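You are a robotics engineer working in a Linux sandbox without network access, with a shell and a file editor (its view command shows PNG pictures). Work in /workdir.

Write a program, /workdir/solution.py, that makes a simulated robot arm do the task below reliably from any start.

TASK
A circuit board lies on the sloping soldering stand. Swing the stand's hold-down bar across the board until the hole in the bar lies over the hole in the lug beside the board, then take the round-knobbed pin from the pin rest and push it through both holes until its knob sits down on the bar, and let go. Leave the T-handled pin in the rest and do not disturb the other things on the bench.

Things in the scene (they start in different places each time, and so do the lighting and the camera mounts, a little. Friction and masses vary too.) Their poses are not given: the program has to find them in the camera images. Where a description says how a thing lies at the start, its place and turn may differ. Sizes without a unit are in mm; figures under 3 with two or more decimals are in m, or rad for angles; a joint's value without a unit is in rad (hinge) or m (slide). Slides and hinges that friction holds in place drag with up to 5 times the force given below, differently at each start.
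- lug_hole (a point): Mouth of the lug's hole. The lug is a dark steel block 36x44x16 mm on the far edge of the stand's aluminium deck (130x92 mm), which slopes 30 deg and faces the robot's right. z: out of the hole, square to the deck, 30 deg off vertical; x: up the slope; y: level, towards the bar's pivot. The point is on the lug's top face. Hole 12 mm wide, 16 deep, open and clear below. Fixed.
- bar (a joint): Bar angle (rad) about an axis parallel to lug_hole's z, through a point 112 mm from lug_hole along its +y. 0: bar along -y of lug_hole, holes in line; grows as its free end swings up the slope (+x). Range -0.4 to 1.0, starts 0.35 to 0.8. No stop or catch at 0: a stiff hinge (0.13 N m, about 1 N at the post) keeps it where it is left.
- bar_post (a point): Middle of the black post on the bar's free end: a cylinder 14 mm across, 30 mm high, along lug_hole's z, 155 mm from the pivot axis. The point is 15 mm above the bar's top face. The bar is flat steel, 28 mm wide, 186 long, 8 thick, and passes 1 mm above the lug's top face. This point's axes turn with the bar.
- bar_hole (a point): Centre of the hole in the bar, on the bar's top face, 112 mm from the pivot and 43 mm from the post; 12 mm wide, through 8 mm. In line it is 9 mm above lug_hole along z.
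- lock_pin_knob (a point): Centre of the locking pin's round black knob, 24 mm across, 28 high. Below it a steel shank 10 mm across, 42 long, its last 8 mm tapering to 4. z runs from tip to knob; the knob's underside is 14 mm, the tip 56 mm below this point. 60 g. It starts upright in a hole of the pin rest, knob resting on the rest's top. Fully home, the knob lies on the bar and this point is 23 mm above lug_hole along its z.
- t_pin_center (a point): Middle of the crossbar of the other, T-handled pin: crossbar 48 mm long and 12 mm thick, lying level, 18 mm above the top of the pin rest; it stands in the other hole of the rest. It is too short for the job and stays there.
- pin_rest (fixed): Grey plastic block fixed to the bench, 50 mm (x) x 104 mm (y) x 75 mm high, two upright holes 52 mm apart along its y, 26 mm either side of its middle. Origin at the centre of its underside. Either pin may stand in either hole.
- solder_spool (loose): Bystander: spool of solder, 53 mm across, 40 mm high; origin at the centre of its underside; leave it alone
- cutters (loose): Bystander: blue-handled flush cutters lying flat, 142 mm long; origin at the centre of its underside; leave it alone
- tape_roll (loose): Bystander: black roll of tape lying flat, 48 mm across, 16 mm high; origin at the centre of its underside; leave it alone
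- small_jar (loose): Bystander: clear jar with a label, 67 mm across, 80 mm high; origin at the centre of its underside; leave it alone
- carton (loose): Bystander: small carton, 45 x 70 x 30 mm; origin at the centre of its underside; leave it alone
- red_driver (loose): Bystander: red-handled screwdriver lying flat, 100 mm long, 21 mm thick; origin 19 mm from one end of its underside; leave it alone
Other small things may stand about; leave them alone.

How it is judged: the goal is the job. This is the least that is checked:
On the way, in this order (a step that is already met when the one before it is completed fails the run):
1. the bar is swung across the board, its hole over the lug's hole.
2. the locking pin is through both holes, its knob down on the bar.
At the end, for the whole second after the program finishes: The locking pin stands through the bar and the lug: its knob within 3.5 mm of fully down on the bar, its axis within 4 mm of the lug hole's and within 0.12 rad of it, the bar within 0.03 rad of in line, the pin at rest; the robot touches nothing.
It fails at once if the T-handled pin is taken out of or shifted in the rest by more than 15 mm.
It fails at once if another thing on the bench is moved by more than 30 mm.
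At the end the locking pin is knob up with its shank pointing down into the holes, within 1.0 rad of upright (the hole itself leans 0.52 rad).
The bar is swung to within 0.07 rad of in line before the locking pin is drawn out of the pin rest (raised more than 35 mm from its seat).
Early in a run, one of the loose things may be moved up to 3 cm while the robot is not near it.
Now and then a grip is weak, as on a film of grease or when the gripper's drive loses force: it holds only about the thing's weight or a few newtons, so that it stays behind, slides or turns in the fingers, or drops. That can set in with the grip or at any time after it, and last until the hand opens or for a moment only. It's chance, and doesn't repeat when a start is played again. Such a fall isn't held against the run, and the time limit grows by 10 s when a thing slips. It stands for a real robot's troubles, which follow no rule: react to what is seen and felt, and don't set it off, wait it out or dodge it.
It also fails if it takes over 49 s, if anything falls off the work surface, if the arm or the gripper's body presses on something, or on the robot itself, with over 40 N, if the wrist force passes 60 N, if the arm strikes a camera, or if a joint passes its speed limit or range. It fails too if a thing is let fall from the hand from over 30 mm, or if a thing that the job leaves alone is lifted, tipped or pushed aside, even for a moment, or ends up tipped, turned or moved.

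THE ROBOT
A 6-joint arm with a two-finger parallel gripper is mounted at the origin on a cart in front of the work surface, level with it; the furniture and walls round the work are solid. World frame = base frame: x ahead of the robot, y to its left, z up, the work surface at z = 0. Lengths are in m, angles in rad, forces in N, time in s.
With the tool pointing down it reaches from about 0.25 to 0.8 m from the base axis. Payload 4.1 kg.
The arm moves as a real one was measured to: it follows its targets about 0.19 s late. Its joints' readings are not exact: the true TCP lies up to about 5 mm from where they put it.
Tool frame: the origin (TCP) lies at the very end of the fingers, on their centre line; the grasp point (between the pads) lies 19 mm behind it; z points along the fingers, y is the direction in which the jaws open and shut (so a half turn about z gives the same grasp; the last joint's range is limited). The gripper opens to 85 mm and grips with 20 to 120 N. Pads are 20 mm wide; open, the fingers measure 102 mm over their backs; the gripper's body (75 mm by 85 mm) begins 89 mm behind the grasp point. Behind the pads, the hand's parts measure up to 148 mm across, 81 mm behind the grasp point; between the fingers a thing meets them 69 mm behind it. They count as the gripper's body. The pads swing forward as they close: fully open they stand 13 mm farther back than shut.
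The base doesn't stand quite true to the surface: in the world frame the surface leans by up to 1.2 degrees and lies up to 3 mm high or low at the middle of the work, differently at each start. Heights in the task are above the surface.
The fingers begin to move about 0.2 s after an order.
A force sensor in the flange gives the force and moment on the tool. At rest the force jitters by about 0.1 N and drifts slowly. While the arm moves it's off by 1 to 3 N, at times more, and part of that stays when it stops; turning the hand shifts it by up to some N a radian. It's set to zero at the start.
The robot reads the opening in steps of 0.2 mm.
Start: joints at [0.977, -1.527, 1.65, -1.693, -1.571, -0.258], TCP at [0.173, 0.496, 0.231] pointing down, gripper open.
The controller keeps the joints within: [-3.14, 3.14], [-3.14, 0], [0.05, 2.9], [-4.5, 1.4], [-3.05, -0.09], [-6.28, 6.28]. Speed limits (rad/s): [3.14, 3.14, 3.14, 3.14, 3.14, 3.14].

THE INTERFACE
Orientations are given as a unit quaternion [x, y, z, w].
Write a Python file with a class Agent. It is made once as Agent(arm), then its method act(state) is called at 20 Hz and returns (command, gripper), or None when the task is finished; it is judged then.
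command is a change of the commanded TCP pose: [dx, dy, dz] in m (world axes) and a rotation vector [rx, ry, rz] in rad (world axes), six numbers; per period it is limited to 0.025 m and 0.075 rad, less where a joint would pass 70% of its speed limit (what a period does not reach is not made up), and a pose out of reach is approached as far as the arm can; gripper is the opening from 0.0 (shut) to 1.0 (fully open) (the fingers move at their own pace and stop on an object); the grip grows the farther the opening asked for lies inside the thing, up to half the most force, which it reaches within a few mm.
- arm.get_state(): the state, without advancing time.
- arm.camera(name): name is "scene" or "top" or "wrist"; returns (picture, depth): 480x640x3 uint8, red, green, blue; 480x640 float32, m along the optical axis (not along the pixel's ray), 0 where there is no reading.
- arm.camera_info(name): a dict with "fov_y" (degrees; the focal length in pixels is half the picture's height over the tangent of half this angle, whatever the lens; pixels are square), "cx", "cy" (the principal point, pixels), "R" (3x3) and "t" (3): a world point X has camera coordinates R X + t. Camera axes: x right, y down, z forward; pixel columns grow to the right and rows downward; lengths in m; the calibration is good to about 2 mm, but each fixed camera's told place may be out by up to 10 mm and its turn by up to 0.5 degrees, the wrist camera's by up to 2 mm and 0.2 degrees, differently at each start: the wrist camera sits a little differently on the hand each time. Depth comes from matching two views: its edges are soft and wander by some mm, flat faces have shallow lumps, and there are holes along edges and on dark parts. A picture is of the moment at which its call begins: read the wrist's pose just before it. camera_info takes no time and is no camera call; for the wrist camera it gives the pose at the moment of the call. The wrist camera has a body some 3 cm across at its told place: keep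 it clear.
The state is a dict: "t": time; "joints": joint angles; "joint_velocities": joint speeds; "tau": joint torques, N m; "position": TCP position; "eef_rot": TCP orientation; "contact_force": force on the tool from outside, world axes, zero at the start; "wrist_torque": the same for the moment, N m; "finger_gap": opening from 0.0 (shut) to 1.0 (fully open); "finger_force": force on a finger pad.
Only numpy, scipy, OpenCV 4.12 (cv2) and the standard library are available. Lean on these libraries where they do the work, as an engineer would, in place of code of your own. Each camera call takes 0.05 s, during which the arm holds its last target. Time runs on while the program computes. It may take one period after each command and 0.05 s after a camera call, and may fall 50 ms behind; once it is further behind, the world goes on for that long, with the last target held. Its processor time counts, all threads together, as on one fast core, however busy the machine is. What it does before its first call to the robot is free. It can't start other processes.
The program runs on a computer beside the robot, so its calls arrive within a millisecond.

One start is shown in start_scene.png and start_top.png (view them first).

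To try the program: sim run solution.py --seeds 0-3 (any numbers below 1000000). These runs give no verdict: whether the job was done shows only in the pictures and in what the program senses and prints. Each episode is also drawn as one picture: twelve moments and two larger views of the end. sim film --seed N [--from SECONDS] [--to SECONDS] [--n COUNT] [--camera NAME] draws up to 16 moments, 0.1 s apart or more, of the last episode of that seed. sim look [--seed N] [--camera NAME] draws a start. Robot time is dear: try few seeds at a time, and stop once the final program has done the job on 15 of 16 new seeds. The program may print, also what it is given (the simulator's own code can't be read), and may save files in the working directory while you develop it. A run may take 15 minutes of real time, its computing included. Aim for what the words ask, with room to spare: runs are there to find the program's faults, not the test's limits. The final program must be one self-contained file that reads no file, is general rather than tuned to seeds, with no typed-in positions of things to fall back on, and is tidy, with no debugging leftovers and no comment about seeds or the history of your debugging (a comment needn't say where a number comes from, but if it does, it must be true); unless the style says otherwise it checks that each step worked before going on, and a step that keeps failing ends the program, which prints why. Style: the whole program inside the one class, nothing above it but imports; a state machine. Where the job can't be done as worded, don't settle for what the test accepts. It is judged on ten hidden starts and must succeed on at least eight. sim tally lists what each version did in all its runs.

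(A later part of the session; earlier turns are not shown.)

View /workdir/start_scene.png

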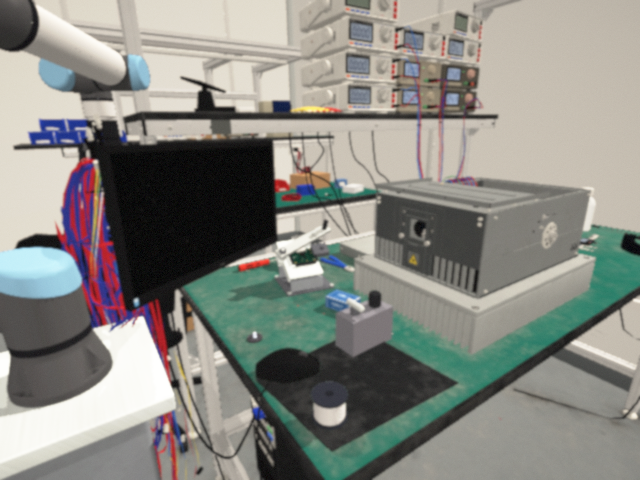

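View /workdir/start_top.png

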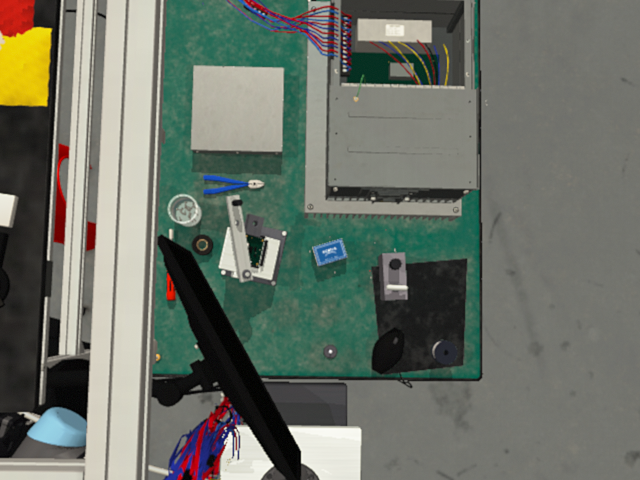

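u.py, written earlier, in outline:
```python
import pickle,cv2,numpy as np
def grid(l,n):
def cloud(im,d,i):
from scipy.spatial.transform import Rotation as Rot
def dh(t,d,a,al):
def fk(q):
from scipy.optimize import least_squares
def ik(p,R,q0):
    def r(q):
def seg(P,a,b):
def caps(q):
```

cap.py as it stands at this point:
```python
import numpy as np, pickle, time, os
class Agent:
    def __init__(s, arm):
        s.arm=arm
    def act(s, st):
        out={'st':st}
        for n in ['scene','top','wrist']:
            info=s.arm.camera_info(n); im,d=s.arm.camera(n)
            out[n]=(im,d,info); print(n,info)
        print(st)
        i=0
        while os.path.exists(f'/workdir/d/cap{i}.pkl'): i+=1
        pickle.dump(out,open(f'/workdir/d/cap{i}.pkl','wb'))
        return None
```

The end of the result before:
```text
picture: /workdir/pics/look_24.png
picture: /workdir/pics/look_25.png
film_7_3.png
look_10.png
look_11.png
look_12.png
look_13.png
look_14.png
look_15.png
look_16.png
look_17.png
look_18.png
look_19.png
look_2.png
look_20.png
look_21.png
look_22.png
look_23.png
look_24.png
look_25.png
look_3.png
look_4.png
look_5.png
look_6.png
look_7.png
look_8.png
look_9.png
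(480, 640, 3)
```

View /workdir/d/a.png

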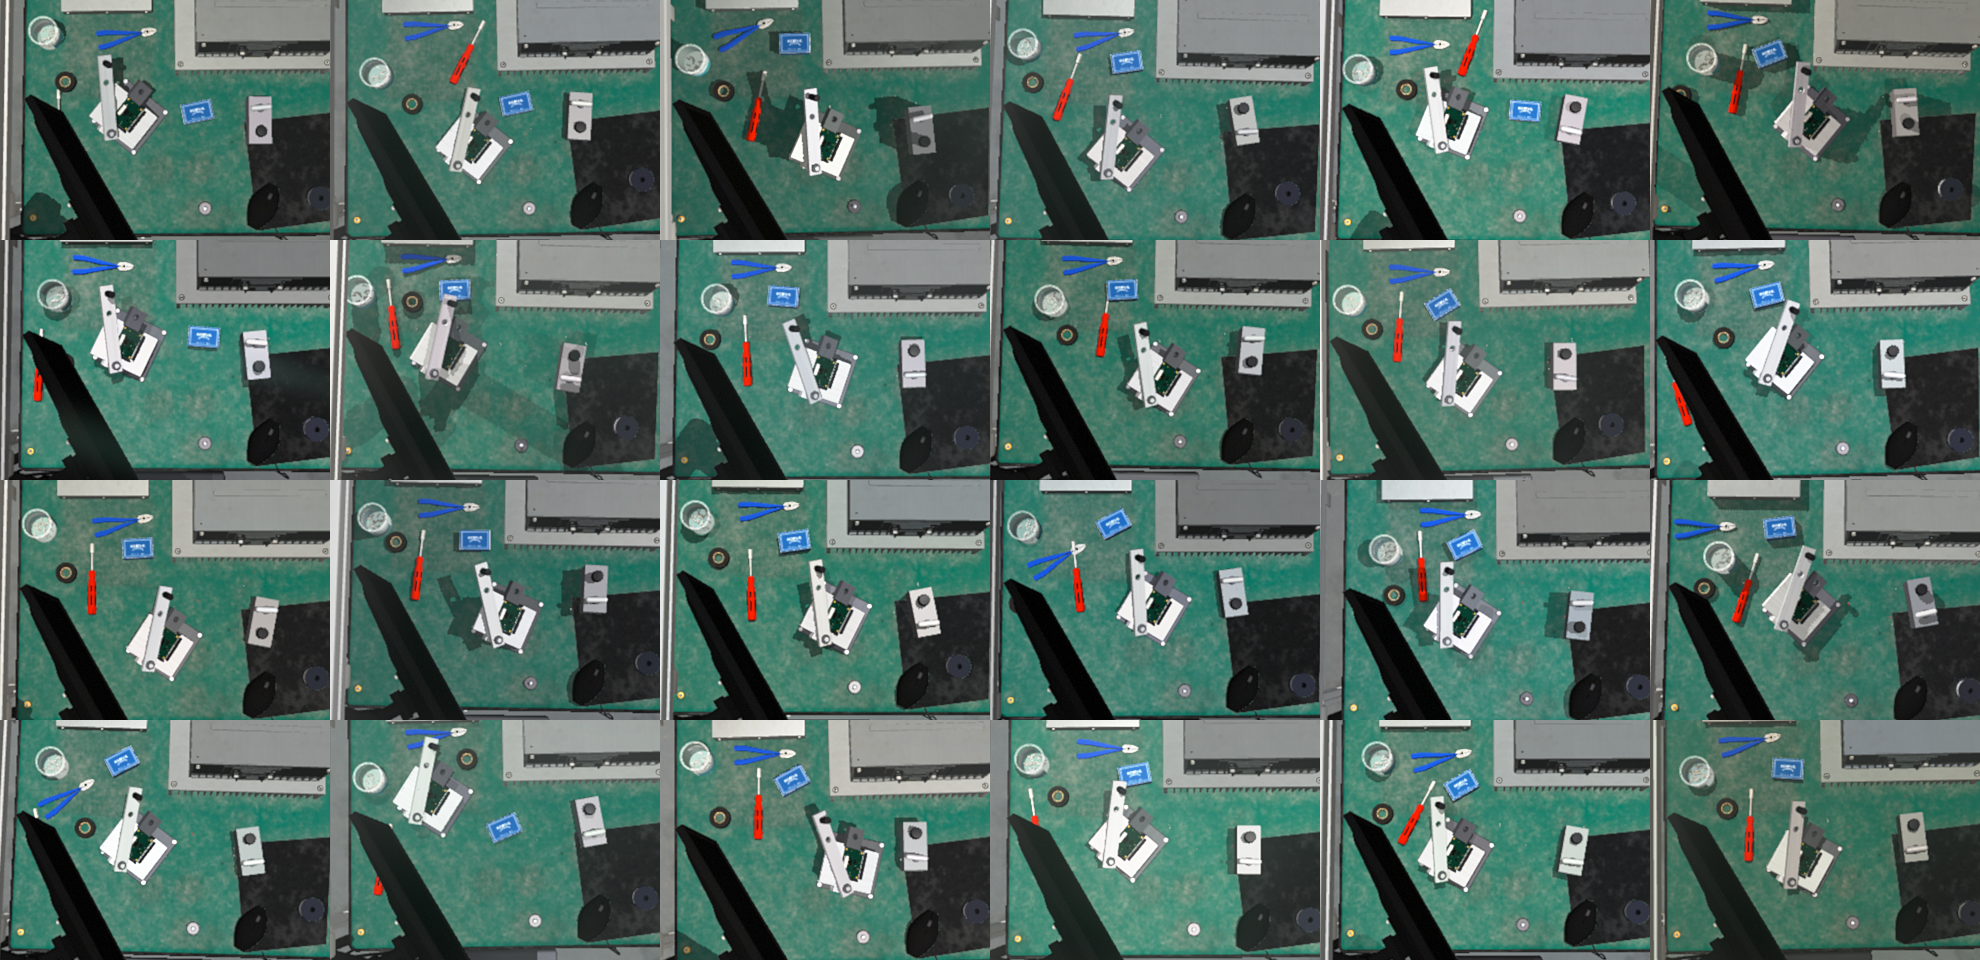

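```bash
cd /workdir; cat > solution.py <<'E'
from collections import Counter
from types import SimpleNamespace

import cv2
import numpy as np
from scipy import ndimage
from scipy.interpolate import CubicSpline
from scipy.optimize import least_squares
from scipy.spatial.transform import Rotation, Slerp


class Agent:
    """Swings the hold-down bar over the lug and locks it with the round-knobbed pin.

    A state machine: each state is a generator method that yields one command per
    period and returns the name of the next state. Lengths are in metres.
    """

    class Retry(Exception):
        """A step's check failed; `state` is where to go on from."""

        def __init__(self, why, state):
            super().__init__(why)
            self.state = state

    PERIOD = 0.05
    MAX_OPENING = 0.085
    UP = np.array([0.0, 0.0, 1.0])
    TO_ROBOT = np.array([-1.0, 0.0, 0.0])

    # The stand.
    SLOPE = np.radians(30)
    HOLE_RADIUS = 0.006
    PIVOT_TO_HOLE = 0.112
    PIVOT_TO_POST = 0.155
    POST_RADIUS = 0.007
    POST_HEIGHT = 0.030
    BAR_OVER_LUG = 0.009
    BAR_OVER_DECK = 0.019

    # The pin, measured along its axis from the centre of the knob, and its rest.
    KNOB_RADIUS = 0.012
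    KNOB_HALF = 0.014
    SHANK_RADIUS = 0.005
    TAPER_START = 0.048
    PIN_TIP = 0.056
    REST_HEIGHT = 0.075
    REST_SIZE = (0.050, 0.104)

    # The way from the start pose in under the shelf's corner and over the monitor.
    WAY_IN = ((0.145, 0.43, 0.34), (0.13, 0.33, 0.45), (0.26, 0.22, 0.48), (0.37, 0.01, 0.45))
    # The hand leans towards the robot on the pin: the wrist camera then sees the shank
    # below the knob, and the upper arm stays back from the monitor.
    LEAN = np.radians(20)
    POST_GAP = 0.030
    KNOB_GAP = 0.046
    BAR_TOLERANCE = 0.0007
    MAX_VISITS = 4

    def __init__(self, arm):
        self.arm = arm
        self.state = "survey"
        self.steps = self.survey()
        self.visits = Counter()
        self.now = None
        self.position = None
        self.rotation = None
        self.gap = self.MAX_OPENING

    def act(self, state):
        self.now = state
        if self.position is None:
            self.position = np.array(state["position"])
            self.rotation = Rotation.from_quat(state["eef_rot"])
        while self.state is not None:
            try:
                return next(self.steps)
            except StopIteration as end:
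                self.enter(end.value, "it keeps being needed")
            except self.Retry as failure:
                print(f"{state['t']:.1f} s, {self.state}: {failure}")
                self.enter(failure.state, failure)
        return None

    def enter(self, state, why):
        self.visits[state] += 1
        if self.visits[state] > self.MAX_VISITS:
            print(f"Giving up at step '{state}': {why}")
            state = None
        self.state = state
        if state is not None:
            self.steps = getattr(self, state)()

    # ------------------------------------------------------------------ states

    def survey(self):
        """Find the bench, the stand and the pin rest roughly, from above."""
        yield from self.hold(0.05)
        view = self.look("top")
        self.find_bench(view)
        self.deck, self.normal = self.find_deck(view)
        self.rest = self.find_rest(view)
        return "come_in"

    def come_in(self):
        """Cross the monitor and face the deck."""
        position, rotation = self.deck_view_pose()
        yield from self.move([*self.WAY_IN, position], rotation, duration=4.4)
        return "measure_stand"

    def measure_stand(self):
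        """Find the deck's plane, both holes and the pivot."""
        yield from self.go(*self.deck_view_pose())
        yield from self.settle()
        view = self.look("wrist")
        self.normal, on_bar = self.fit_stand_plane(view)
        lug = self.find_hole(view, on_bar - self.BAR_OVER_LUG * self.normal, 0.09)
        hole = self.find_hole(view, on_bar, 0.11)
        if lug is None or hole is None:
            self.deck = on_bar - self.BAR_OVER_DECK * self.normal
            raise self.Retry("cannot see both holes", "measure_stand")
        self.pivot = hole + self.PIVOT_TO_HOLE * self.bar_direction(view, hole)
        self.set_mouth(lug + self.BAR_OVER_LUG * self.normal)
        if abs(np.linalg.norm(self.pivot - self.mouth) - self.PIVOT_TO_HOLE) > 0.005:
            raise self.Retry("the holes do not fit the bar's pivot", "measure_stand")
        self.bar_angle = self.angle_of(hole)
        return "measure_lug"

    def measure_lug(self):
        """Measure the lug's hole from the very pose from which the bar will be checked."""
        self.check_pose = self.post_pose(0.0, self.POST_HEIGHT + 0.022)
        yield from self.go(*self.check_pose)
        yield from self.settle()
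        drop = self.BAR_OVER_LUG * self.normal
        lug = self.find_hole(self.look("wrist"), self.mouth - drop, 0.008)
        if lug is None:
            raise self.Retry("lost the lug's hole", "measure_stand")
        self.pivot = self.pivot + lug + drop - self.mouth
        self.set_mouth(lug + drop)
        return "swing_bar"

    def swing_bar(self):
        """Straddle the post and push it round the pivot with one pad, watching the hole."""
        self.gap = self.POST_GAP
        low, high = 0.010, self.POST_HEIGHT + 0.015
        play = (self.POST_GAP / 2 - self.POST_RADIUS) / self.PIVOT_TO_POST
        hand = self.bar_angle
        yield from self.go(*self.post_pose(hand, high))
        yield from self.go(*self.post_pose(hand, low), speed=0.05)
        side = np.sign(self.bar_angle)
        goal = side * (min(0.03, abs(self.bar_angle) / 2) - play)
        for _ in range(4):
            yield from self.sweep(hand, goal, low)
            hand = goal
            yield from self.settle()
            self.measure_bar(0.015)
            if self.bar_in_line():
                break
            if np.sign(self.bar_angle) != side:
                side = -side
                goal -= 1.8 * side * play
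            goal -= self.bar_angle
        yield from self.go(*self.post_pose(self.bar_angle, low + 0.010), speed=0.08)
        return "check_bar"

    def check_bar(self):
        yield from self.go(*self.check_pose)
        yield from self.settle()
        self.measure_bar(0.04)
        if not self.bar_in_line(2):
            raise self.Retry(f"the bar is {self.bar_angle:.3f} rad out of line", "swing_bar")
        return "find_pin"

    def find_pin(self):
        """Look at the rest and find the round knob."""
        self.gap = self.KNOB_GAP
        rotation = self.pin_grip_rotation(-self.bench_up, self.TO_ROBOT, self.LEAN)
        position = self.rest + self.KNOB_HALF * self.UP - rotation.apply([0, 0, 0.075])
        yield from self.go(position, rotation, arch=0.03)
        yield from self.settle()
        self.knob = self.find_knob_in_rest(self.look("wrist"))
        if self.knob is None:
            raise self.Retry("no round knob in the rest", "find_pin")
        return "take_pin"

    def take_pin(self):
        """Grip the knob and draw the pin straight out of the rest."""
        rotation = self.rotation
        grip = self.knob + rotation.apply([0, 0, 0.006])
        yield from self.go(grip + 0.035 * self.bench_up, rotation)
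        yield from self.settle()
        self.look("wrist")
        yield from self.go(grip, rotation, speed=0.06)
        yield from self.settle()
        self.look("wrist")
        for g in np.r_[0.028, np.linspace(0.027, 0.016, 12)]:
            self.gap = g
            yield from self.hold(0.05)
        yield from self.hold(0.5)
        self.look("wrist")
        yield from self.go(grip + 0.075 * self.bench_up, rotation, speed=0.06)
        yield from self.settle()
        self.look("wrist")
        rotation = self.pin_grip_rotation(-self.normal, self.TO_ROBOT, self.LEAN)
        yield from self.go(self.mouth + (self.PIN_TIP + 0.045) * self.normal + rotation.apply([0, 0, 0.006]), rotation, arch=0.02)
        yield from self.settle()
        self.look("wrist")
        yield from self.go(self.mouth + (self.PIN_TIP + 0.012) * self.normal + rotation.apply([0, 0, 0.006]), rotation)
        yield from self.settle()
        self.look("wrist")
        zero = self.now["contact_force"]
        for _ in range(200):
            if np.linalg.norm(self.now["contact_force"] - zero) > 12:
                break
            yield self.command(self.position - 0.0004 * self.normal, rotation)
        yield from self.hold(0.5)
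        self.look("wrist")
        self.gap = 0.04
        yield from self.hold(0.6)
        self.look("wrist")
        yield from self.go(self.position + 0.05 * self.normal, rotation)
        yield from self.settle()
        self.look("wrist")
        return None

    # ---------------------------------------------------------------- geometry

    @staticmethod
    def unit(vector):
        return vector / np.linalg.norm(vector)

    def frame(self, z, x_hint):
        """The rotation with the given z axis and its x axis nearest to the hint."""
        z = self.unit(z)
        y = self.unit(np.cross(z, x_hint))
        return Rotation.from_matrix(np.column_stack([np.cross(y, z), y, z]))

    def level_to_pivot(self):
        return self.unit(np.cross(self.normal, self.UP))

    def deck_view_pose(self):
        level = self.level_to_pivot()
        up_slope = np.cross(level, self.normal)
        position = self.deck + 0.035 * up_slope - 0.055 * level + 0.135 * self.normal
        return position, self.frame(-self.normal, level)

    def set_mouth(self, mouth):
        """Record where the bar's hole is when in line, and the stand's axes from it."""
        self.mouth = mouth
        self.stand = self.frame(self.normal, np.cross(self.pivot - mouth, self.normal))

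    def angle_of(self, bar_hole):
        x, y, _ = self.stand.inv().apply(bar_hole - self.pivot)
        return np.arctan2(x, -y)

    def bar_in_line(self, slack=1):
        return abs(self.bar_angle) * self.PIVOT_TO_HOLE < slack * self.BAR_TOLERANCE

    def post_pose(self, angle, height):
        """The hand round the post at a bar angle, its tips at a height over the bar."""
        outward = self.stand.apply([np.sin(angle), -np.cos(angle), 0])
        position = self.pivot + self.PIVOT_TO_POST * outward + height * self.normal
        return position, self.frame(-self.normal, -outward)

    def pin_grip_rotation(self, axis, camera_side, lean):
        """The hand leaning by `lean` from a pin's axis (knob to tip) to the camera's side."""
        return self.frame(axis, camera_side) * Rotation.from_rotvec([0, -lean, 0])

    # ------------------------------------------------------------------ motion

    def command(self, position, rotation):
        change = np.r_[position - self.position, (rotation * self.rotation.inv()).as_rotvec()]
        self.position, self.rotation = position, rotation
        return change, self.gap / self.MAX_OPENING

    def hold(self, duration):
        for _ in range(round(duration / self.PERIOD)):
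            yield self.command(self.position, self.rotation)

    def settle(self):
        """Wait until the arm has caught up with its target."""
        for _ in range(12):
            if np.linalg.norm(self.now["position"] - self.position) < 0.0002:
                return
            yield self.command(self.position, self.rotation)

    def ease(self, duration):
        """Shares of a move, one per period, starting and ending at rest."""
        count = max(2, int(np.ceil(duration / self.PERIOD)))
        return (1 - np.cos(np.pi * np.arange(1, count + 1) / count)) / 2

    def move(self, points, rotation, duration):
        points = np.vstack([self.position, points])
        knots = np.r_[0, np.cumsum(np.linalg.norm(np.diff(points, axis=0), axis=1) + 1e-6)]
        path = CubicSpline(knots / knots[-1], points, bc_type="natural")
        turn = Slerp([0, 1], Rotation.concatenate([self.rotation, rotation]))
        for share in self.ease(duration):
            yield self.command(path(share), turn(share))

    def go(self, position, rotation, speed=0.2, arch=0.0):
        """Move at a mean speed, in a line or arching upward."""
        distance = np.linalg.norm(position - self.position)
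        angle = (rotation * self.rotation.inv()).magnitude()
        if distance < 1e-5 and angle < 1e-4:
            return
        points = [position]
        if arch and distance > 0.05:
            points.insert(0, (self.position + position) / 2 + arch * self.UP)
        duration = max((distance + arch) / speed, angle / 0.75,
                       2.2 * np.sqrt(distance), 0.9 * np.sqrt(angle))
        yield from self.move(points, rotation, duration)

    def sweep(self, start, end, height):
        distance = abs(end - start) * self.PIVOT_TO_POST
        for share in self.ease(0.25 + distance / 0.07):
            yield self.command(*self.post_pose(start + share * (end - start), height))

    # -------------------------------------------------------------- perception

    def look(self, camera):
        """A picture with a world point for each pixel."""
        info = self.arm.camera_info(camera)
        state = self.arm.get_state()
        image, depth = self.arm.camera(camera)
        focal = depth.shape[0] / 2 / np.tan(np.radians(info["fov_y"]) / 2)
        lens = np.array([[focal, 0, info["cx"]], [0, focal, info["cy"]], [0, 0, 1]])
        turn, shift = np.asarray(info["R"]), np.asarray(info["t"])
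        rows, columns = np.indices(depth.shape, dtype=np.float32)
        scaled = cv2.merge([columns * depth, rows * depth, depth])
        eye = -turn.T @ shift
        points = cv2.transform(scaled, np.column_stack([turn.T @ np.linalg.inv(lens), eye]))
        return SimpleNamespace(
            image=image, depth=depth, valid=depth > 0, points=points, eye=eye,
            projection=lens @ np.column_stack([turn, shift]),
            tcp=np.array(state["position"]), tool=Rotation.from_quat(state["eef_rot"]))

    def rectify(self, view, origin, normal, reach, step):
        """The view laid on a plane: colour, height over it (NaN: none), cell to world."""
        axes = self.frame(normal, self.TO_ROBOT).as_matrix()[:, :2]
        half = round(reach / step)
        to_world = np.column_stack([axes * step, origin - axes.sum(axis=1) * half * step])
        to_pixel = view.projection @ np.vstack([to_world, [0, 0, 1]])
        size = (2 * half + 1,) * 2
        back = cv2.WARP_INVERSE_MAP
        colour = cv2.warpPerspective(view.image.astype(np.float32), to_pixel, size,
                                     flags=cv2.INTER_CUBIC | back)
        height = cv2.transform(view.points, np.r_[normal, -origin @ normal][None])
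        height[~view.valid] = np.nan
        height = cv2.warpPerspective(height, to_pixel, size, flags=cv2.INTER_NEAREST | back,
                                     borderValue=np.nan)
        return colour, height, to_world

    @staticmethod
    def ring_mean(cells, inner, outer, step):
        """The mean of the cells in a ring round each cell."""
        half = int(outer / step) + 1
        radius = np.hypot(*np.mgrid[-half:half + 1, -half:half + 1]) * step
        ring = ((radius >= inner) & (radius <= outer)).astype(np.float32)
        return cv2.filter2D(cells.astype(np.float32), -1, ring / ring.sum(),
                            borderType=cv2.BORDER_CONSTANT)

    @staticmethod
    def best_cell(score, to_world, margin):
        """The world point and value of the highest score at least `margin` cells inside."""
        _, best, _, (column, row) = cv2.minMaxLoc(score[margin:-margin, margin:-margin])
        return to_world @ [column + margin, row + margin, 1], best

    def find_bench(self, view):
        """Fit the bench's plane within the arm's reach."""
        x, y, z = np.moveaxis(view.points, -1, 0)
        view.reachable = view.valid & (x > 0.25) & (np.hypot(x, y) < 0.85)
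        points = view.points[view.reachable & (abs(z) < 0.03)][::7]
        terms = np.column_stack([points[:, :2], np.ones(len(points))])
        near = np.ones(len(points), bool)
        for tolerance in (0.01, 0.005, 0.003, 0.003):
            plane = np.linalg.lstsq(terms[near], points[near, 2], rcond=None)[0]
            near = abs(terms @ plane - points[:, 2]) < tolerance
        self.bench_up = self.unit(np.r_[-plane[:2], 1.0])
        view.height = view.points @ self.bench_up - plane[2]

    def find_deck(self, view):
        """Middle and normal of the largest patch that slopes as the deck does."""
        raised = view.reachable & (view.height > 0.04) & (view.height < 0.14)
        weight = cv2.blur(raised.astype(np.float32), (7, 7))
        smooth = cv2.blur(view.points * raised[..., None], (7, 7))
        smooth /= np.maximum(weight, 1e-3)[..., None]
        normals = np.cross(*np.gradient(smooth, axis=(0, 1)))
        normals *= np.sign(normals[..., 2:]) / (np.linalg.norm(normals, axis=2)[..., None] + 1e-12)
        slope = np.arccos(np.clip(normals[..., 2], 0, 1))
        sloping = raised & (weight > 0.8) & (abs(slope - self.SLOPE) < 0.17) & (normals[..., 1] < -0.1)
        labels, count = ndimage.label(
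            cv2.morphologyEx(sloping.astype(np.uint8), cv2.MORPH_CLOSE, np.ones((5, 5))))
        sizes = np.bincount(labels.ravel())[1:]
        if count == 0 or sizes.max() < 300:
            raise self.Retry("cannot see the stand", "survey")
        patch = sloping & (labels == sizes.argmax() + 1)
        facing = self.unit(np.median(normals[patch], axis=0)[:2])
        normal = np.r_[np.sin(self.SLOPE) * facing, np.cos(self.SLOPE)]
        return view.points[patch].mean(axis=0, dtype=float), normal

    def find_rest(self, view):
        """Middle of the top of the block that has the pin rest's size."""
        level = view.reachable & (view.height > self.REST_HEIGHT - 0.015) & (view.height < 0.125)
        labels, _ = ndimage.label(ndimage.binary_opening(level))
        found = []
        for label in np.flatnonzero(np.bincount(labels.ravel()) > 400)[1:]:
            points, height = view.points[labels == label], view.height[labels == label]
            middle, sides, _ = cv2.minAreaRect(np.ascontiguousarray(points[:, :2]))
            top = np.median(points[:, 2] - height) + self.REST_HEIGHT
            found.append((abs(np.sort(sides) - self.REST_SIZE).max(), *middle, top))
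        if not found or min(found)[0] > 0.02:
            raise self.Retry("cannot see the pin rest", "survey")
        return np.array(min(found)[1:])

    def fit_stand_plane(self, view):
        """The normal shared by deck and bar, and a point level with the bar's top face."""
        middle = self.deck + 0.035 * np.cross(self.level_to_pivot(), self.normal)
        points = view.points[::3, ::3][view.valid[::3, ::3]] - middle
        points = points[(np.linalg.norm(points, axis=1) < 0.11) & (abs(points @ self.normal) < 0.04)]
        if len(points) < 500:
            raise self.Retry("the stand is not in view", "measure_stand")

        def layers(normal):
            counts, edges = np.histogram(points @ normal, np.arange(-0.04, 0.05, 0.001))
            counts = ndimage.uniform_filter1d(counts.astype(float), 3)
            apart = round(self.BAR_OVER_DECK / 0.001)
            support = counts[:-apart] * counts[apart:]
            return support.max(), edges[support.argmax()] + 0.0005

        turned = Rotation.from_rotvec(np.outer(np.arange(-0.45, 0.45, 0.015), self.bench_up))
        normal = max(turned.apply(self.normal), key=lambda n: layers(n)[0])
        levels = layers(normal)[1] + np.array([0, self.BAR_OVER_DECK])
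        for tolerance in (0.003, 0.002, 0.0015, 0.0012):
            faces = [points[abs(points @ normal - level) < tolerance] for level in levels]
            if min(map(len, faces)) < 100:
                raise self.Retry("cannot tell the deck from the bar", "measure_stand")
            spread = np.vstack([face - face.mean(axis=0) for face in faces])
            normal = np.linalg.eigh(spread.T @ spread)[1][:, 0]
            normal *= np.sign(normal[2])
            levels = [face.mean(axis=0) @ normal for face in faces]
        return normal, middle + levels[1] * normal

    def find_hole(self, view, near, reach):
        """Centre of a 12 mm hole in the face through `near`, within `reach` of it, or None."""
        step, rim = 0.0005, 0.013
        _, height, to_world = self.rectify(view, near, self.normal, reach + rim, step)
        face = abs(height) < 0.003
        sunk = (height < -0.003) + 0.7 * np.isnan(height)
        score = self.ring_mean(face, 0.008, rim, step) * self.ring_mean(sunk, 0, 0.005, step)
        centre, best = self.best_cell(score, to_world, round(rim / step))
        if best < 0.3:
            return None
        _, height, _ = self.rectify(view, centre, self.normal, rim, step)
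        level = np.median(height[abs(height) < 0.003])
        return self.fit_circle(view, self.slide(view, centre, self.normal, level),
                               self.normal, self.HOLE_RADIUS)

    @staticmethod
    def slide(view, point, normal, rise):
        """The point moved along its line of sight until it is `rise` higher."""
        ray = point - view.eye
        return point + ray * rise / (ray @ normal)

    def fit_circle(self, view, centre, normal, radius):
        """Refine a circle's centre in its plane on the picture's edges."""
        step, reach = 0.00015, 0.0025
        colour, _, to_world = self.rectify(view, centre, normal, radius + reach + 0.001, step)
        colour = cv2.GaussianBlur(np.sqrt(np.maximum(colour, 0)), (0, 0), 1.5)
        down, across = np.gradient(colour, axis=(0, 1))
        tensor = np.dstack([(a * b).sum(axis=2)
                            for a, b in ((across, across), (down, down), (across, down))])
        strength = np.sqrt(tensor[..., :1] + tensor[..., 1:2]) + 1e-6
        tensor /= strength * (strength + 0.15)
        half = round((radius + 0.001) / step)
        y, x = np.mgrid[-half:half + 1, -half:half + 1] * step
        distance = np.hypot(x, y) + 1e-9
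        ring = np.exp(-0.5 * ((distance - radius) / 0.0002) ** 2) / distance ** 2
        template = np.dstack([x * x * ring, y * y * ring, 2 * x * y * ring])
        score = cv2.matchTemplate(tensor, template.astype(np.float32), cv2.TM_CCORR)
        column, row = cv2.minMaxLoc(score)[3]
        return to_world @ [column + half, row + half, 1]

    def bar_direction(self, view, hole):
        """The direction of the bar's centre line, from its hole to the pivot."""
        _, height, to_world = self.rectify(view, hole, self.normal, 0.1, 0.0005)
        rows, columns = np.nonzero(abs(height) < 0.004)
        cells = np.column_stack([columns, rows, np.ones(len(rows))]) @ to_world.T - hole
        level = self.level_to_pivot()
        direction = self.unit(cells[cells @ level > 0].mean(axis=0))
        for _ in range(3):
            sideways = np.cross(self.normal, direction)
            along, across = cells @ direction, cells @ sideways
            strip = (along > -0.025) & (along < 0.092) & (abs(across) < 0.02)
            direction = self.unit(direction + np.polyfit(along[strip], across[strip], 1)[0] * sideways)
        return direction

    def measure_bar(self, reach):
        hole = self.find_hole(self.look("wrist"), self.mouth, reach)
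        if hole is None:
            raise self.Retry("the bar's hole is not near the lug's", "measure_stand")
        self.bar_angle = self.angle_of(hole)

    def find_knob_in_rest(self, view):
        """Centre of the round knob standing in the rest, or None."""
        step, up = 0.0005, self.bench_up
        _, height, _ = self.rectify(view, self.rest, up, 0.025, step)
        top = height[abs(height) < 0.015]
        if len(top) < 500:
            return None
        counts, edges = np.histogram(top, np.arange(-0.015, 0.016, 0.002))
        level = np.median(top[abs(top - edges[counts.argmax()] - 0.001) < 0.003])
        origin = self.rest + (level + 2 * self.KNOB_HALF) * up
        colour, height, to_world = self.rectify(view, origin, up, 0.06, step)
        face = (colour.max(axis=2) < 110) * ((abs(height) < 0.003) + 0.7 * np.isnan(height))
        score = (self.ring_mean(face, 0, self.KNOB_RADIUS - 0.001, step)
                 - self.ring_mean(face, self.KNOB_RADIUS + 0.002, self.KNOB_RADIUS + 0.005, step))
        centre, best = self.best_cell(score, to_world, 20)
        if best < 0.45:
            return None
        return centre - self.KNOB_HALF * up
E
cat > devtail.py <<'E'


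import pickle as _pk, os as _os, time as _tm
class _Arm:
    def __init__(s, arm, ag): s.a=arm; s.ag=ag; s.shots=[]
    def get_state(s): s.st=s.a.get_state(); return s.st
    def camera_info(s,n): s.i=s.a.camera_info(n); return s.i
    def camera(s,n):
        im,d=s.a.camera(n); s.shots.append((n,im,d,s.i,s.st,s.ag.state,s.ag._vars())); return im,d
_Base=Agent
class Agent(_Base):
    def __init__(s,arm):
        super().__init__(_Arm(arm,s)); s._log=[]; s._name=f'/workdir/d/run_{int(_tm.time()*1000)%10**9}_{_os.getpid()}.pkl'
    def _vars(s): return {k:v for k,v in vars(s).items() if k not in('arm','steps','_log','visits')and not isinstance(v,SimpleNamespace)}
    def enter(s,state,why):
        print(f"[{s.now['t']:.1f} {state} bar={getattr(s,'bar_angle',9):.4f}]",end=' ')
        super().enter(state,why)
    def act(s,st):
        try: r=super().act(st)
        except Exception:
            import traceback; print(traceback.format_exc()); r=None
        s._log.append((st,s.position,s.rotation.as_quat(),s.gap,s.state))
        if r is None or (st['t']>48.5 and not _os.path.exists(s._name)):
            _pk.dump((s.arm.shots,s._log),open(s._name,'wb')); print('\nLOG',s._name)
        return r
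E
cat >> u.py <<'E'
np.set_printoptions(precision=4,suppress=True,linewidth=200)
class Fake:
    def __init__(s,shot): s.s=shot
    def camera_info(s,n): return s.s[3]
    def get_state(s): return s.s[4]
    def camera(s,n): return s.s[1],s.s[2]
def at(shot,ag=None):
    import solution
    if ag is None: ag=solution.Agent(None)
    if len(shot)>6: vars(ag).update(shot[6])
    ag.arm=Fake(shot); ag.now=shot[4]
    return ag,ag.look(shot[0])
def proj(v,P):
    q=np.atleast_2d(P)@v.projection[:,:3].T+v.projection[:,3]; return q[:,:2]/q[:,2:]
def circ(c,n,r,N=24):
    a=np.cross(n,[1,.3,0]);a/=np.linalg.norm(a);b=np.cross(n,a);t=np.linspace(0,2*np.pi,N,endpoint=False)
    return c+r*(np.outer(np.cos(t),a)+np.outer(np.sin(t),b))
def crop(v,c,pts,half=40,k=5,gam=1):
    u0=np.round(proj(v,c)[0]).astype(int)
    im=cv2.getRectSubPix(np.ascontiguousarray(v.image[:,:,::-1]),(2*half+1,2*half+1),(float(u0[0]),float(u0[1])))
    im=((im/255.)**gam*255).astype(np.uint8)
    im=cv2.resize(im,None,fx=k,fy=k,interpolation=cv2.INTER_CUBIC)
    if len(pts):
      for p in (proj(v,pts)-u0+half+.5)*k-.5: cv2.circle(im,(int(round(p[0])),int(round(p[1]))),1,(0,0,255),-1)
    return im
E
cat > t1.py <<'E'
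from u import *
import time
for i in range(6):
    c=pickle.load(open(f'd/cap{i}.pkl','rb'));t=time.time()
    ag,v=at(('top',*c['top'],c['st']));ag.find_bench(v);print(ag.bench_up,ag.find_deck(v),ag.find_rest(v),time.time()-t)
S,log=pickle.load(open('d/ex0.pkl','rb'))
ag,v=at(S[0]);ag.find_bench(v);ag.deck,ag.normal=ag.find_deck(v);ag.rest=ag.find_rest(v);n0=ag.normal
W=[s for s in S if s[0]=='wrist'];L=[]
for s in W[1:3]:
    t=time.time();ag.normal=n0
    _,v=at(s,ag);ag.normal,ob=ag.fit_stand_plane(v)
    lug=ag.find_hole(v,ob-.009*ag.normal,.09);h=ag.find_hole(v,ob,.11);d=ag.bar_direction(v,h);p=h+.112*d
    print(ag.normal,np.degrees(np.arccos(ag.normal@ag.bench_up)),lug,h,p,np.linalg.norm(p-lug-.009*ag.normal),(h-lug)@ag.normal,time.time()-t)
    L+=[crop(v,x,circ(x,ag.normal,.006)) for x in(lug,h)]+[crop(v,p,circ(p+.009*ag.normal,ag.normal,.005))]
for s in W[3:]:
    _,v=at(s,ag);k=ag.find_knob_in_rest(v);print(k)
    L.append(crop(v,k,np.vstack([circ(k+z*ag.bench_up,ag.bench_up,.012) for z in(.014,-.014)]),gam=.6))
cv2.imwrite('d/a.png',grid(L,4))
E
python3 t1.py
```

View /workdir/d/a.png

```text
[-0.0157  0.0015  0.9999] (array([ 0.4644, -0.0104,  0.0695]), array([-0.2644, -0.4244,  0.866 ])) [ 0.5126 -0.2251  0.0796] 0.08788180351257324
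[-0.0064 -0.0145  0.9999] (array([ 0.5045, -0.0269,  0.0792]), array([-0.3336, -0.3724,  0.866 ])) [ 0.5391 -0.227   0.0818] 0.042029380798339844
[ 0.0182 -0.0038  0.9998] (array([0.4809, 0.0593, 0.0689]), array([-0.156 , -0.4751,  0.866 ])) [ 0.5073 -0.1859  0.075 ] 0.038530826568603516
[ 0.0012 -0.0096  1.    ] (array([ 0.4949, -0.0666,  0.0758]), array([-0.3336, -0.3725,  0.866 ])) [ 0.5469 -0.2083  0.0799] 0.036375999450683594
[ 0.0012 -0.0148  0.9999] (array([0.5903, 0.1072, 0.0649]), array([-0.2826, -0.4124,  0.866 ])) [ 0.509  -0.2184  0.0719] 0.037868499755859375
[0.0146 0.0029 0.9999] (array([0.4954, 0.074 , 0.0649]), array([-0.2739, -0.4183,  0.866 ])) [ 0.5047 -0.1941  0.0733] 0.03661632537841797
[-0.2197 -0.4627  0.8589] 30.56463710695901 [ 0.5265 -0.007   0.0941] [0.531  0.026  0.1235] [0.4219 0.033  0.0994] 0.1118124501182722 0.009012459233403282 0.07276272773742676
[-0.2196 -0.462   0.8592] 30.52193101801435 [ 0.5264 -0.0069  0.0942] [0.5309 0.026  0.1235] [0.4218 0.0329 0.0993] 0.11166122300590127 0.009004675239324583 0.07129287719726562
[ 0.5331 -0.2177  0.0876]
[ 0.5336 -0.2177  0.0876]
```

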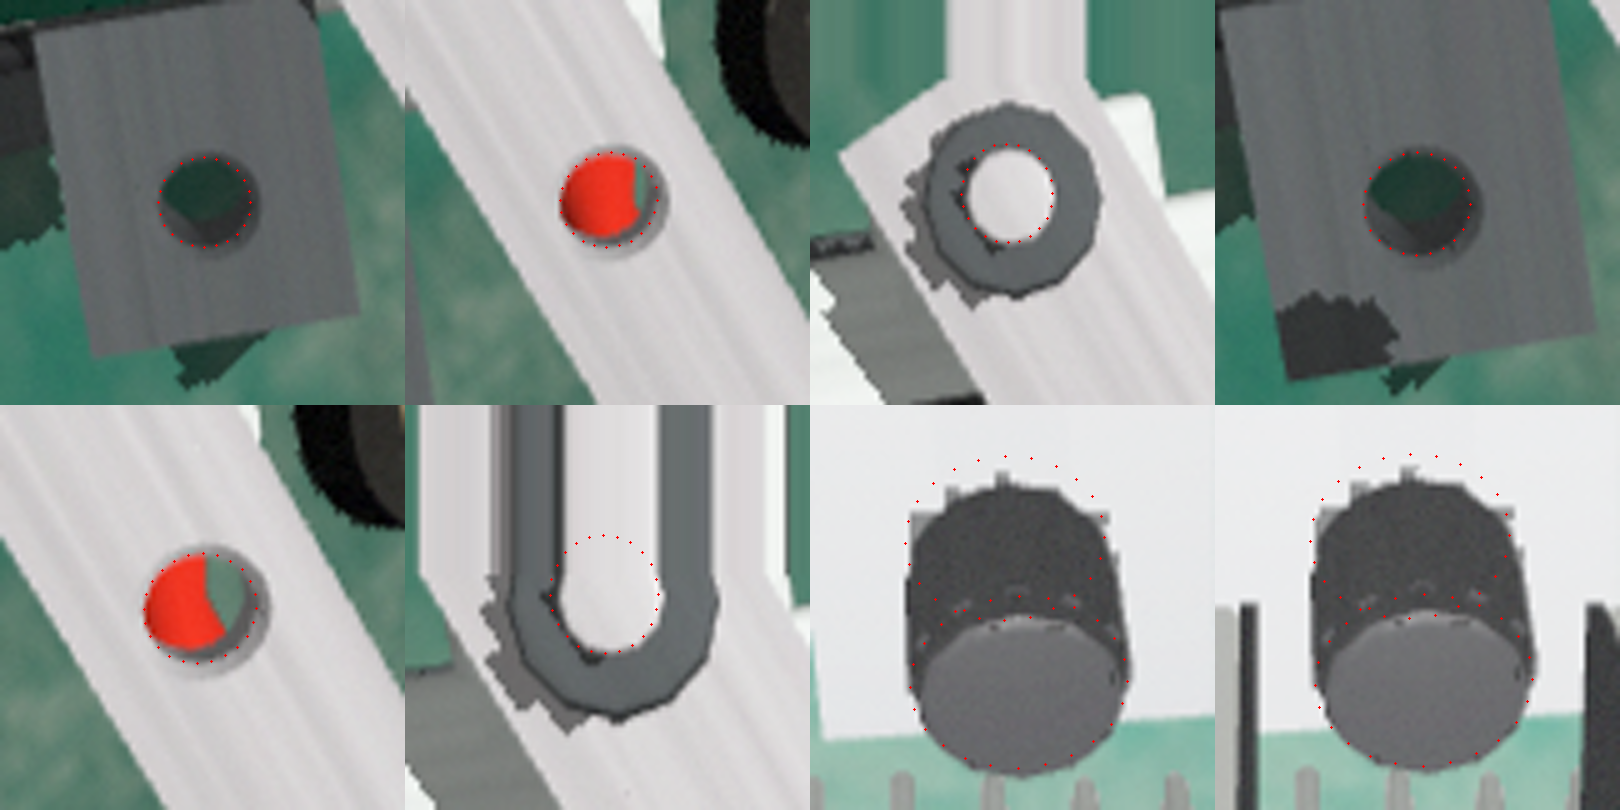

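```bash
cd /workdir; cat > t2.py <<'E'
from u import *
S,log=pickle.load(open('d/ex0.pkl','rb'))
ag,v=at(S[0]);ag.find_bench(v);ag.deck,ag.normal=ag.find_deck(v);n0=ag.normal
W=[s for s in S if s[0]=='wrist'];L=[]
_,v=at(W[2],ag);ag.normal,ob=ag.fit_stand_plane(v)
lug=ag.find_hole(v,ob-.009*ag.normal,.09);h=ag.find_hole(v,ob,.11)
for x in (lug,h):
    col,ht,tw=ag.rectify(v,x,ag.normal,.02,.00005)
    col=np.clip(col/np.percentile(col,90)*230,0,255).astype(np.uint8)[:,:,::-1].copy()
    for g in range(0,801,20): cv2.line(col,(g,0),(g,10 if g%100 else 25),(0,0,255));cv2.line(col,(0,g),(10 if g%100 else 25,g),(0,0,255))
    L.append(col)
    for r in np.arange(.006,.0081,.00025): print(round(r,5),(ag.fit_circle(v,x,ag.normal,r)-x)*1000)
cv2.imwrite('d/a.png',grid(L,2))
E
python3 t2.py
```

View /workdir/d/a.png

```text
0.006 [ 0. -0.  0.]
0.00625 [-0.1463  0.4119  0.1841]
0.0065 [0.439  0.6137 0.4422]
0.00675 [0.5853 0.5981 0.4713]
0.007 [1.0244 0.2871 0.4162]
0.00725 [ 0.878  -0.0936  0.1741]
0.0075 [ 0.5853 -0.3266 -0.026 ]
0.00775 [ 0.5853 -0.5909 -0.1681]
0.008 [ 0.439  -0.9716 -0.4102]
0.006 [ 0. -0.  0.]
0.00625 [-0.439   0.4431  0.1261]
0.0065 [-0.1463  0.6762  0.3262]
0.00675 [0.7317 0.5825 0.5003]
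0.007 [0.7317 0.4504 0.4292]
0.00725 [0.7317 0.3183 0.3582]
0.0075 [ 0.5853 -0.0624  0.1161]
0.00775 [ 0.439 -0.311 -0.055]
0.008 [ 0.2927 -0.5597 -0.2261]
```

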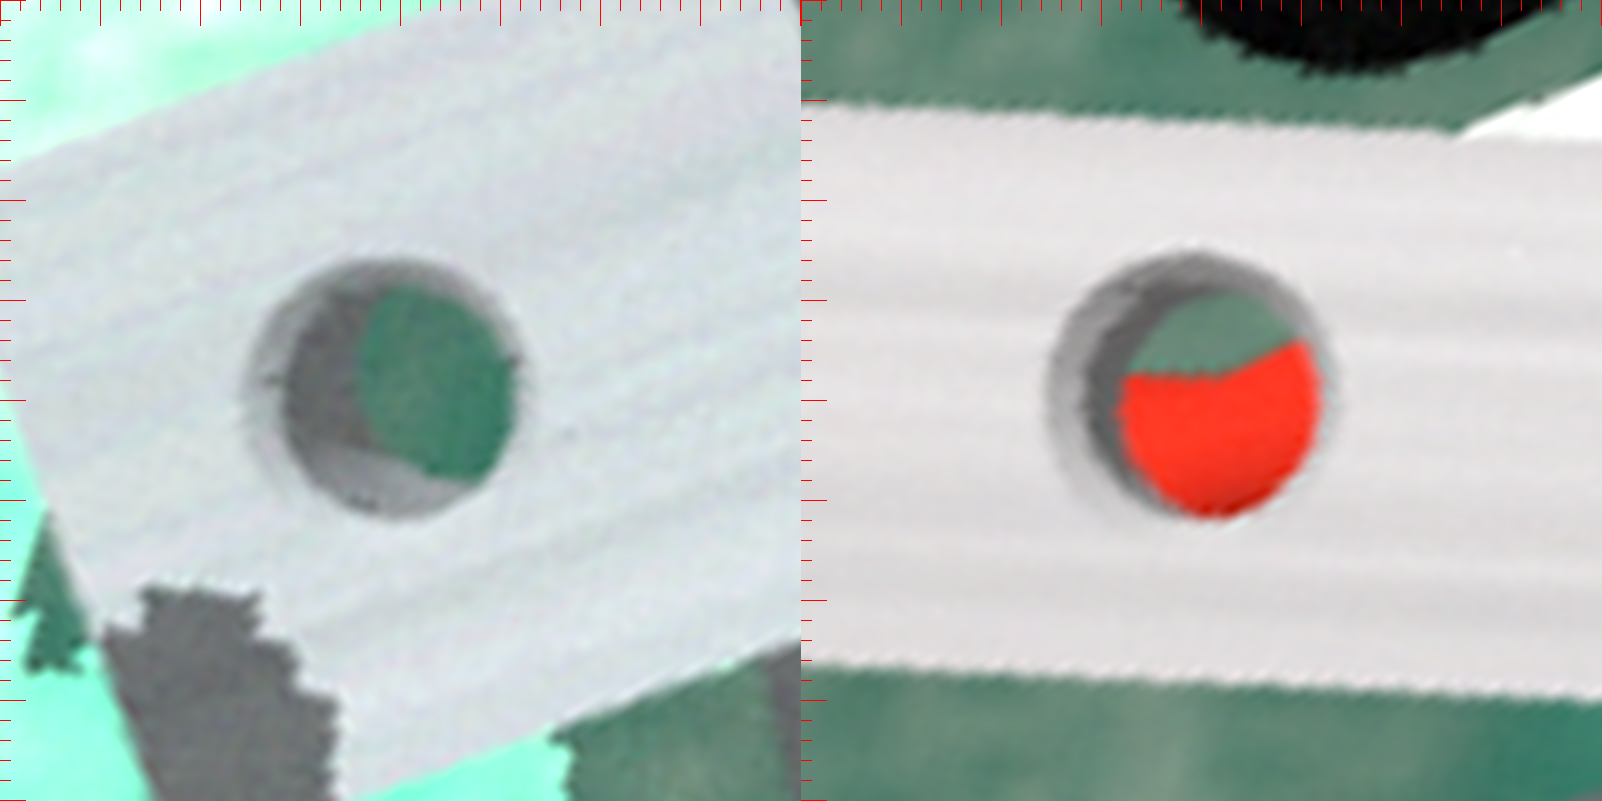

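```bash
cd /workdir; python3 - <<'E'
s=open('solution.py').read()
s=s.replace("""    HOLE_RADIUS = 0.006
""","""    HOLE_RIMS = ((0.0075, 0.0), (0.006, 0.0015))  # radius and depth of the chamfer's two edges
""")
s=s.replace("""        return self.fit_circle(view, self.slide(view, centre, self.normal, level),
                               self.normal, self.HOLE_RADIUS)
""","""        return self.fit_rims(view, self.slide(view, centre, self.normal, level))
""")
a=s.index("    def fit_circle");b=s.index("    def bar_direction")
s=s[:a]+'''    def fit_rims(self, view, centre):
        """Refine a hole's centre on the edges of its chamfer in the colour picture."""
        step, size, reach = 0.00015, 0.0085, 0.003
        colour, _, to_world = self.rectify(view, centre, self.normal, size + reach, step)
        colour = cv2.GaussianBlur(np.sqrt(np.maximum(colour, 0)), (0, 0), 1.5)
        down, across = np.gradient(colour, axis=(0, 1))
        edges = np.dstack([(a * b).sum(axis=2)
                           for a, b in ((across, across), (down, down), (across, down))])
        strength = np.sqrt(edges[..., :1] + edges[..., 1:2]) + 1e-6
        edges /= strength * (strength + 0.15)
        half = round(size / step)
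        template = np.zeros((2 * half + 1, 2 * half + 1, 3), np.float32)
        for radius, depth in self.HOLE_RIMS:
            seen = self.slide(view, centre - depth * self.normal, self.normal, depth) - centre
            shift = seen @ to_world[:, :2] / step
            y, x = np.mgrid[-half:half + 1, -half:half + 1] * step - shift[::-1, None, None]
            distance = np.hypot(x, y) + 1e-9
            ring = np.exp(-0.5 * ((distance - radius) / 0.00025) ** 2) / distance ** 2
            template += np.dstack([x * x * ring, y * y * ring, 2 * x * y * ring])
        column, row = cv2.minMaxLoc(cv2.matchTemplate(edges, template, cv2.TM_CCORR))[3]
        return to_world @ [column + half, row + half, 1]

'''+s[b:]
open('solution.py','w').write(s)
E
python3 t1.py | tail -4; cat solution.py devtail.py > dev.py; sim run dev.py --seeds 1
```

```text
[-0.2197 -0.4627  0.8589] 30.56463710695901 [ 0.5269 -0.0073  0.0941] [0.5314 0.0259 0.1236] [0.4223 0.033  0.0995] 0.11191592961509247 0.009012459233403259 0.08196854591369629
[-0.2196 -0.462   0.8592] 30.52193101801435 [ 0.5269 -0.0073  0.0942] [0.5314 0.026  0.1236] [0.4222 0.0328 0.0994] 0.11190193856923354 0.009004675239324581 0.07510900497436523
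[ 0.5331 -0.2177  0.0876]
[ 0.5336 -0.2177  0.0876]
seed 1: ran (32.7 s)
  peaks (forces smoothed over 0.04 s; joint_speed as a share of its limit): {'wrist_N': 35.81, 'joint_speed': 0.69}
  printed:
    [0.1 come_in bar=9.0000] [4.5 measure_stand bar=9.0000] [5.1 measure_lug bar=0.4910] [6.4 swing_bar bar=0.4910] [11.2 check_bar bar=0.0002] [12.2 find_pin bar=0.0009] [14.1 take_pin bar=0.0009] [31.4 None bar=0.0009] 
    LOG /workdir/d/run_217578618_1530.pkl
seed 1 drawn, picture: /workdir/pics/film_8_1.png
1 run
```

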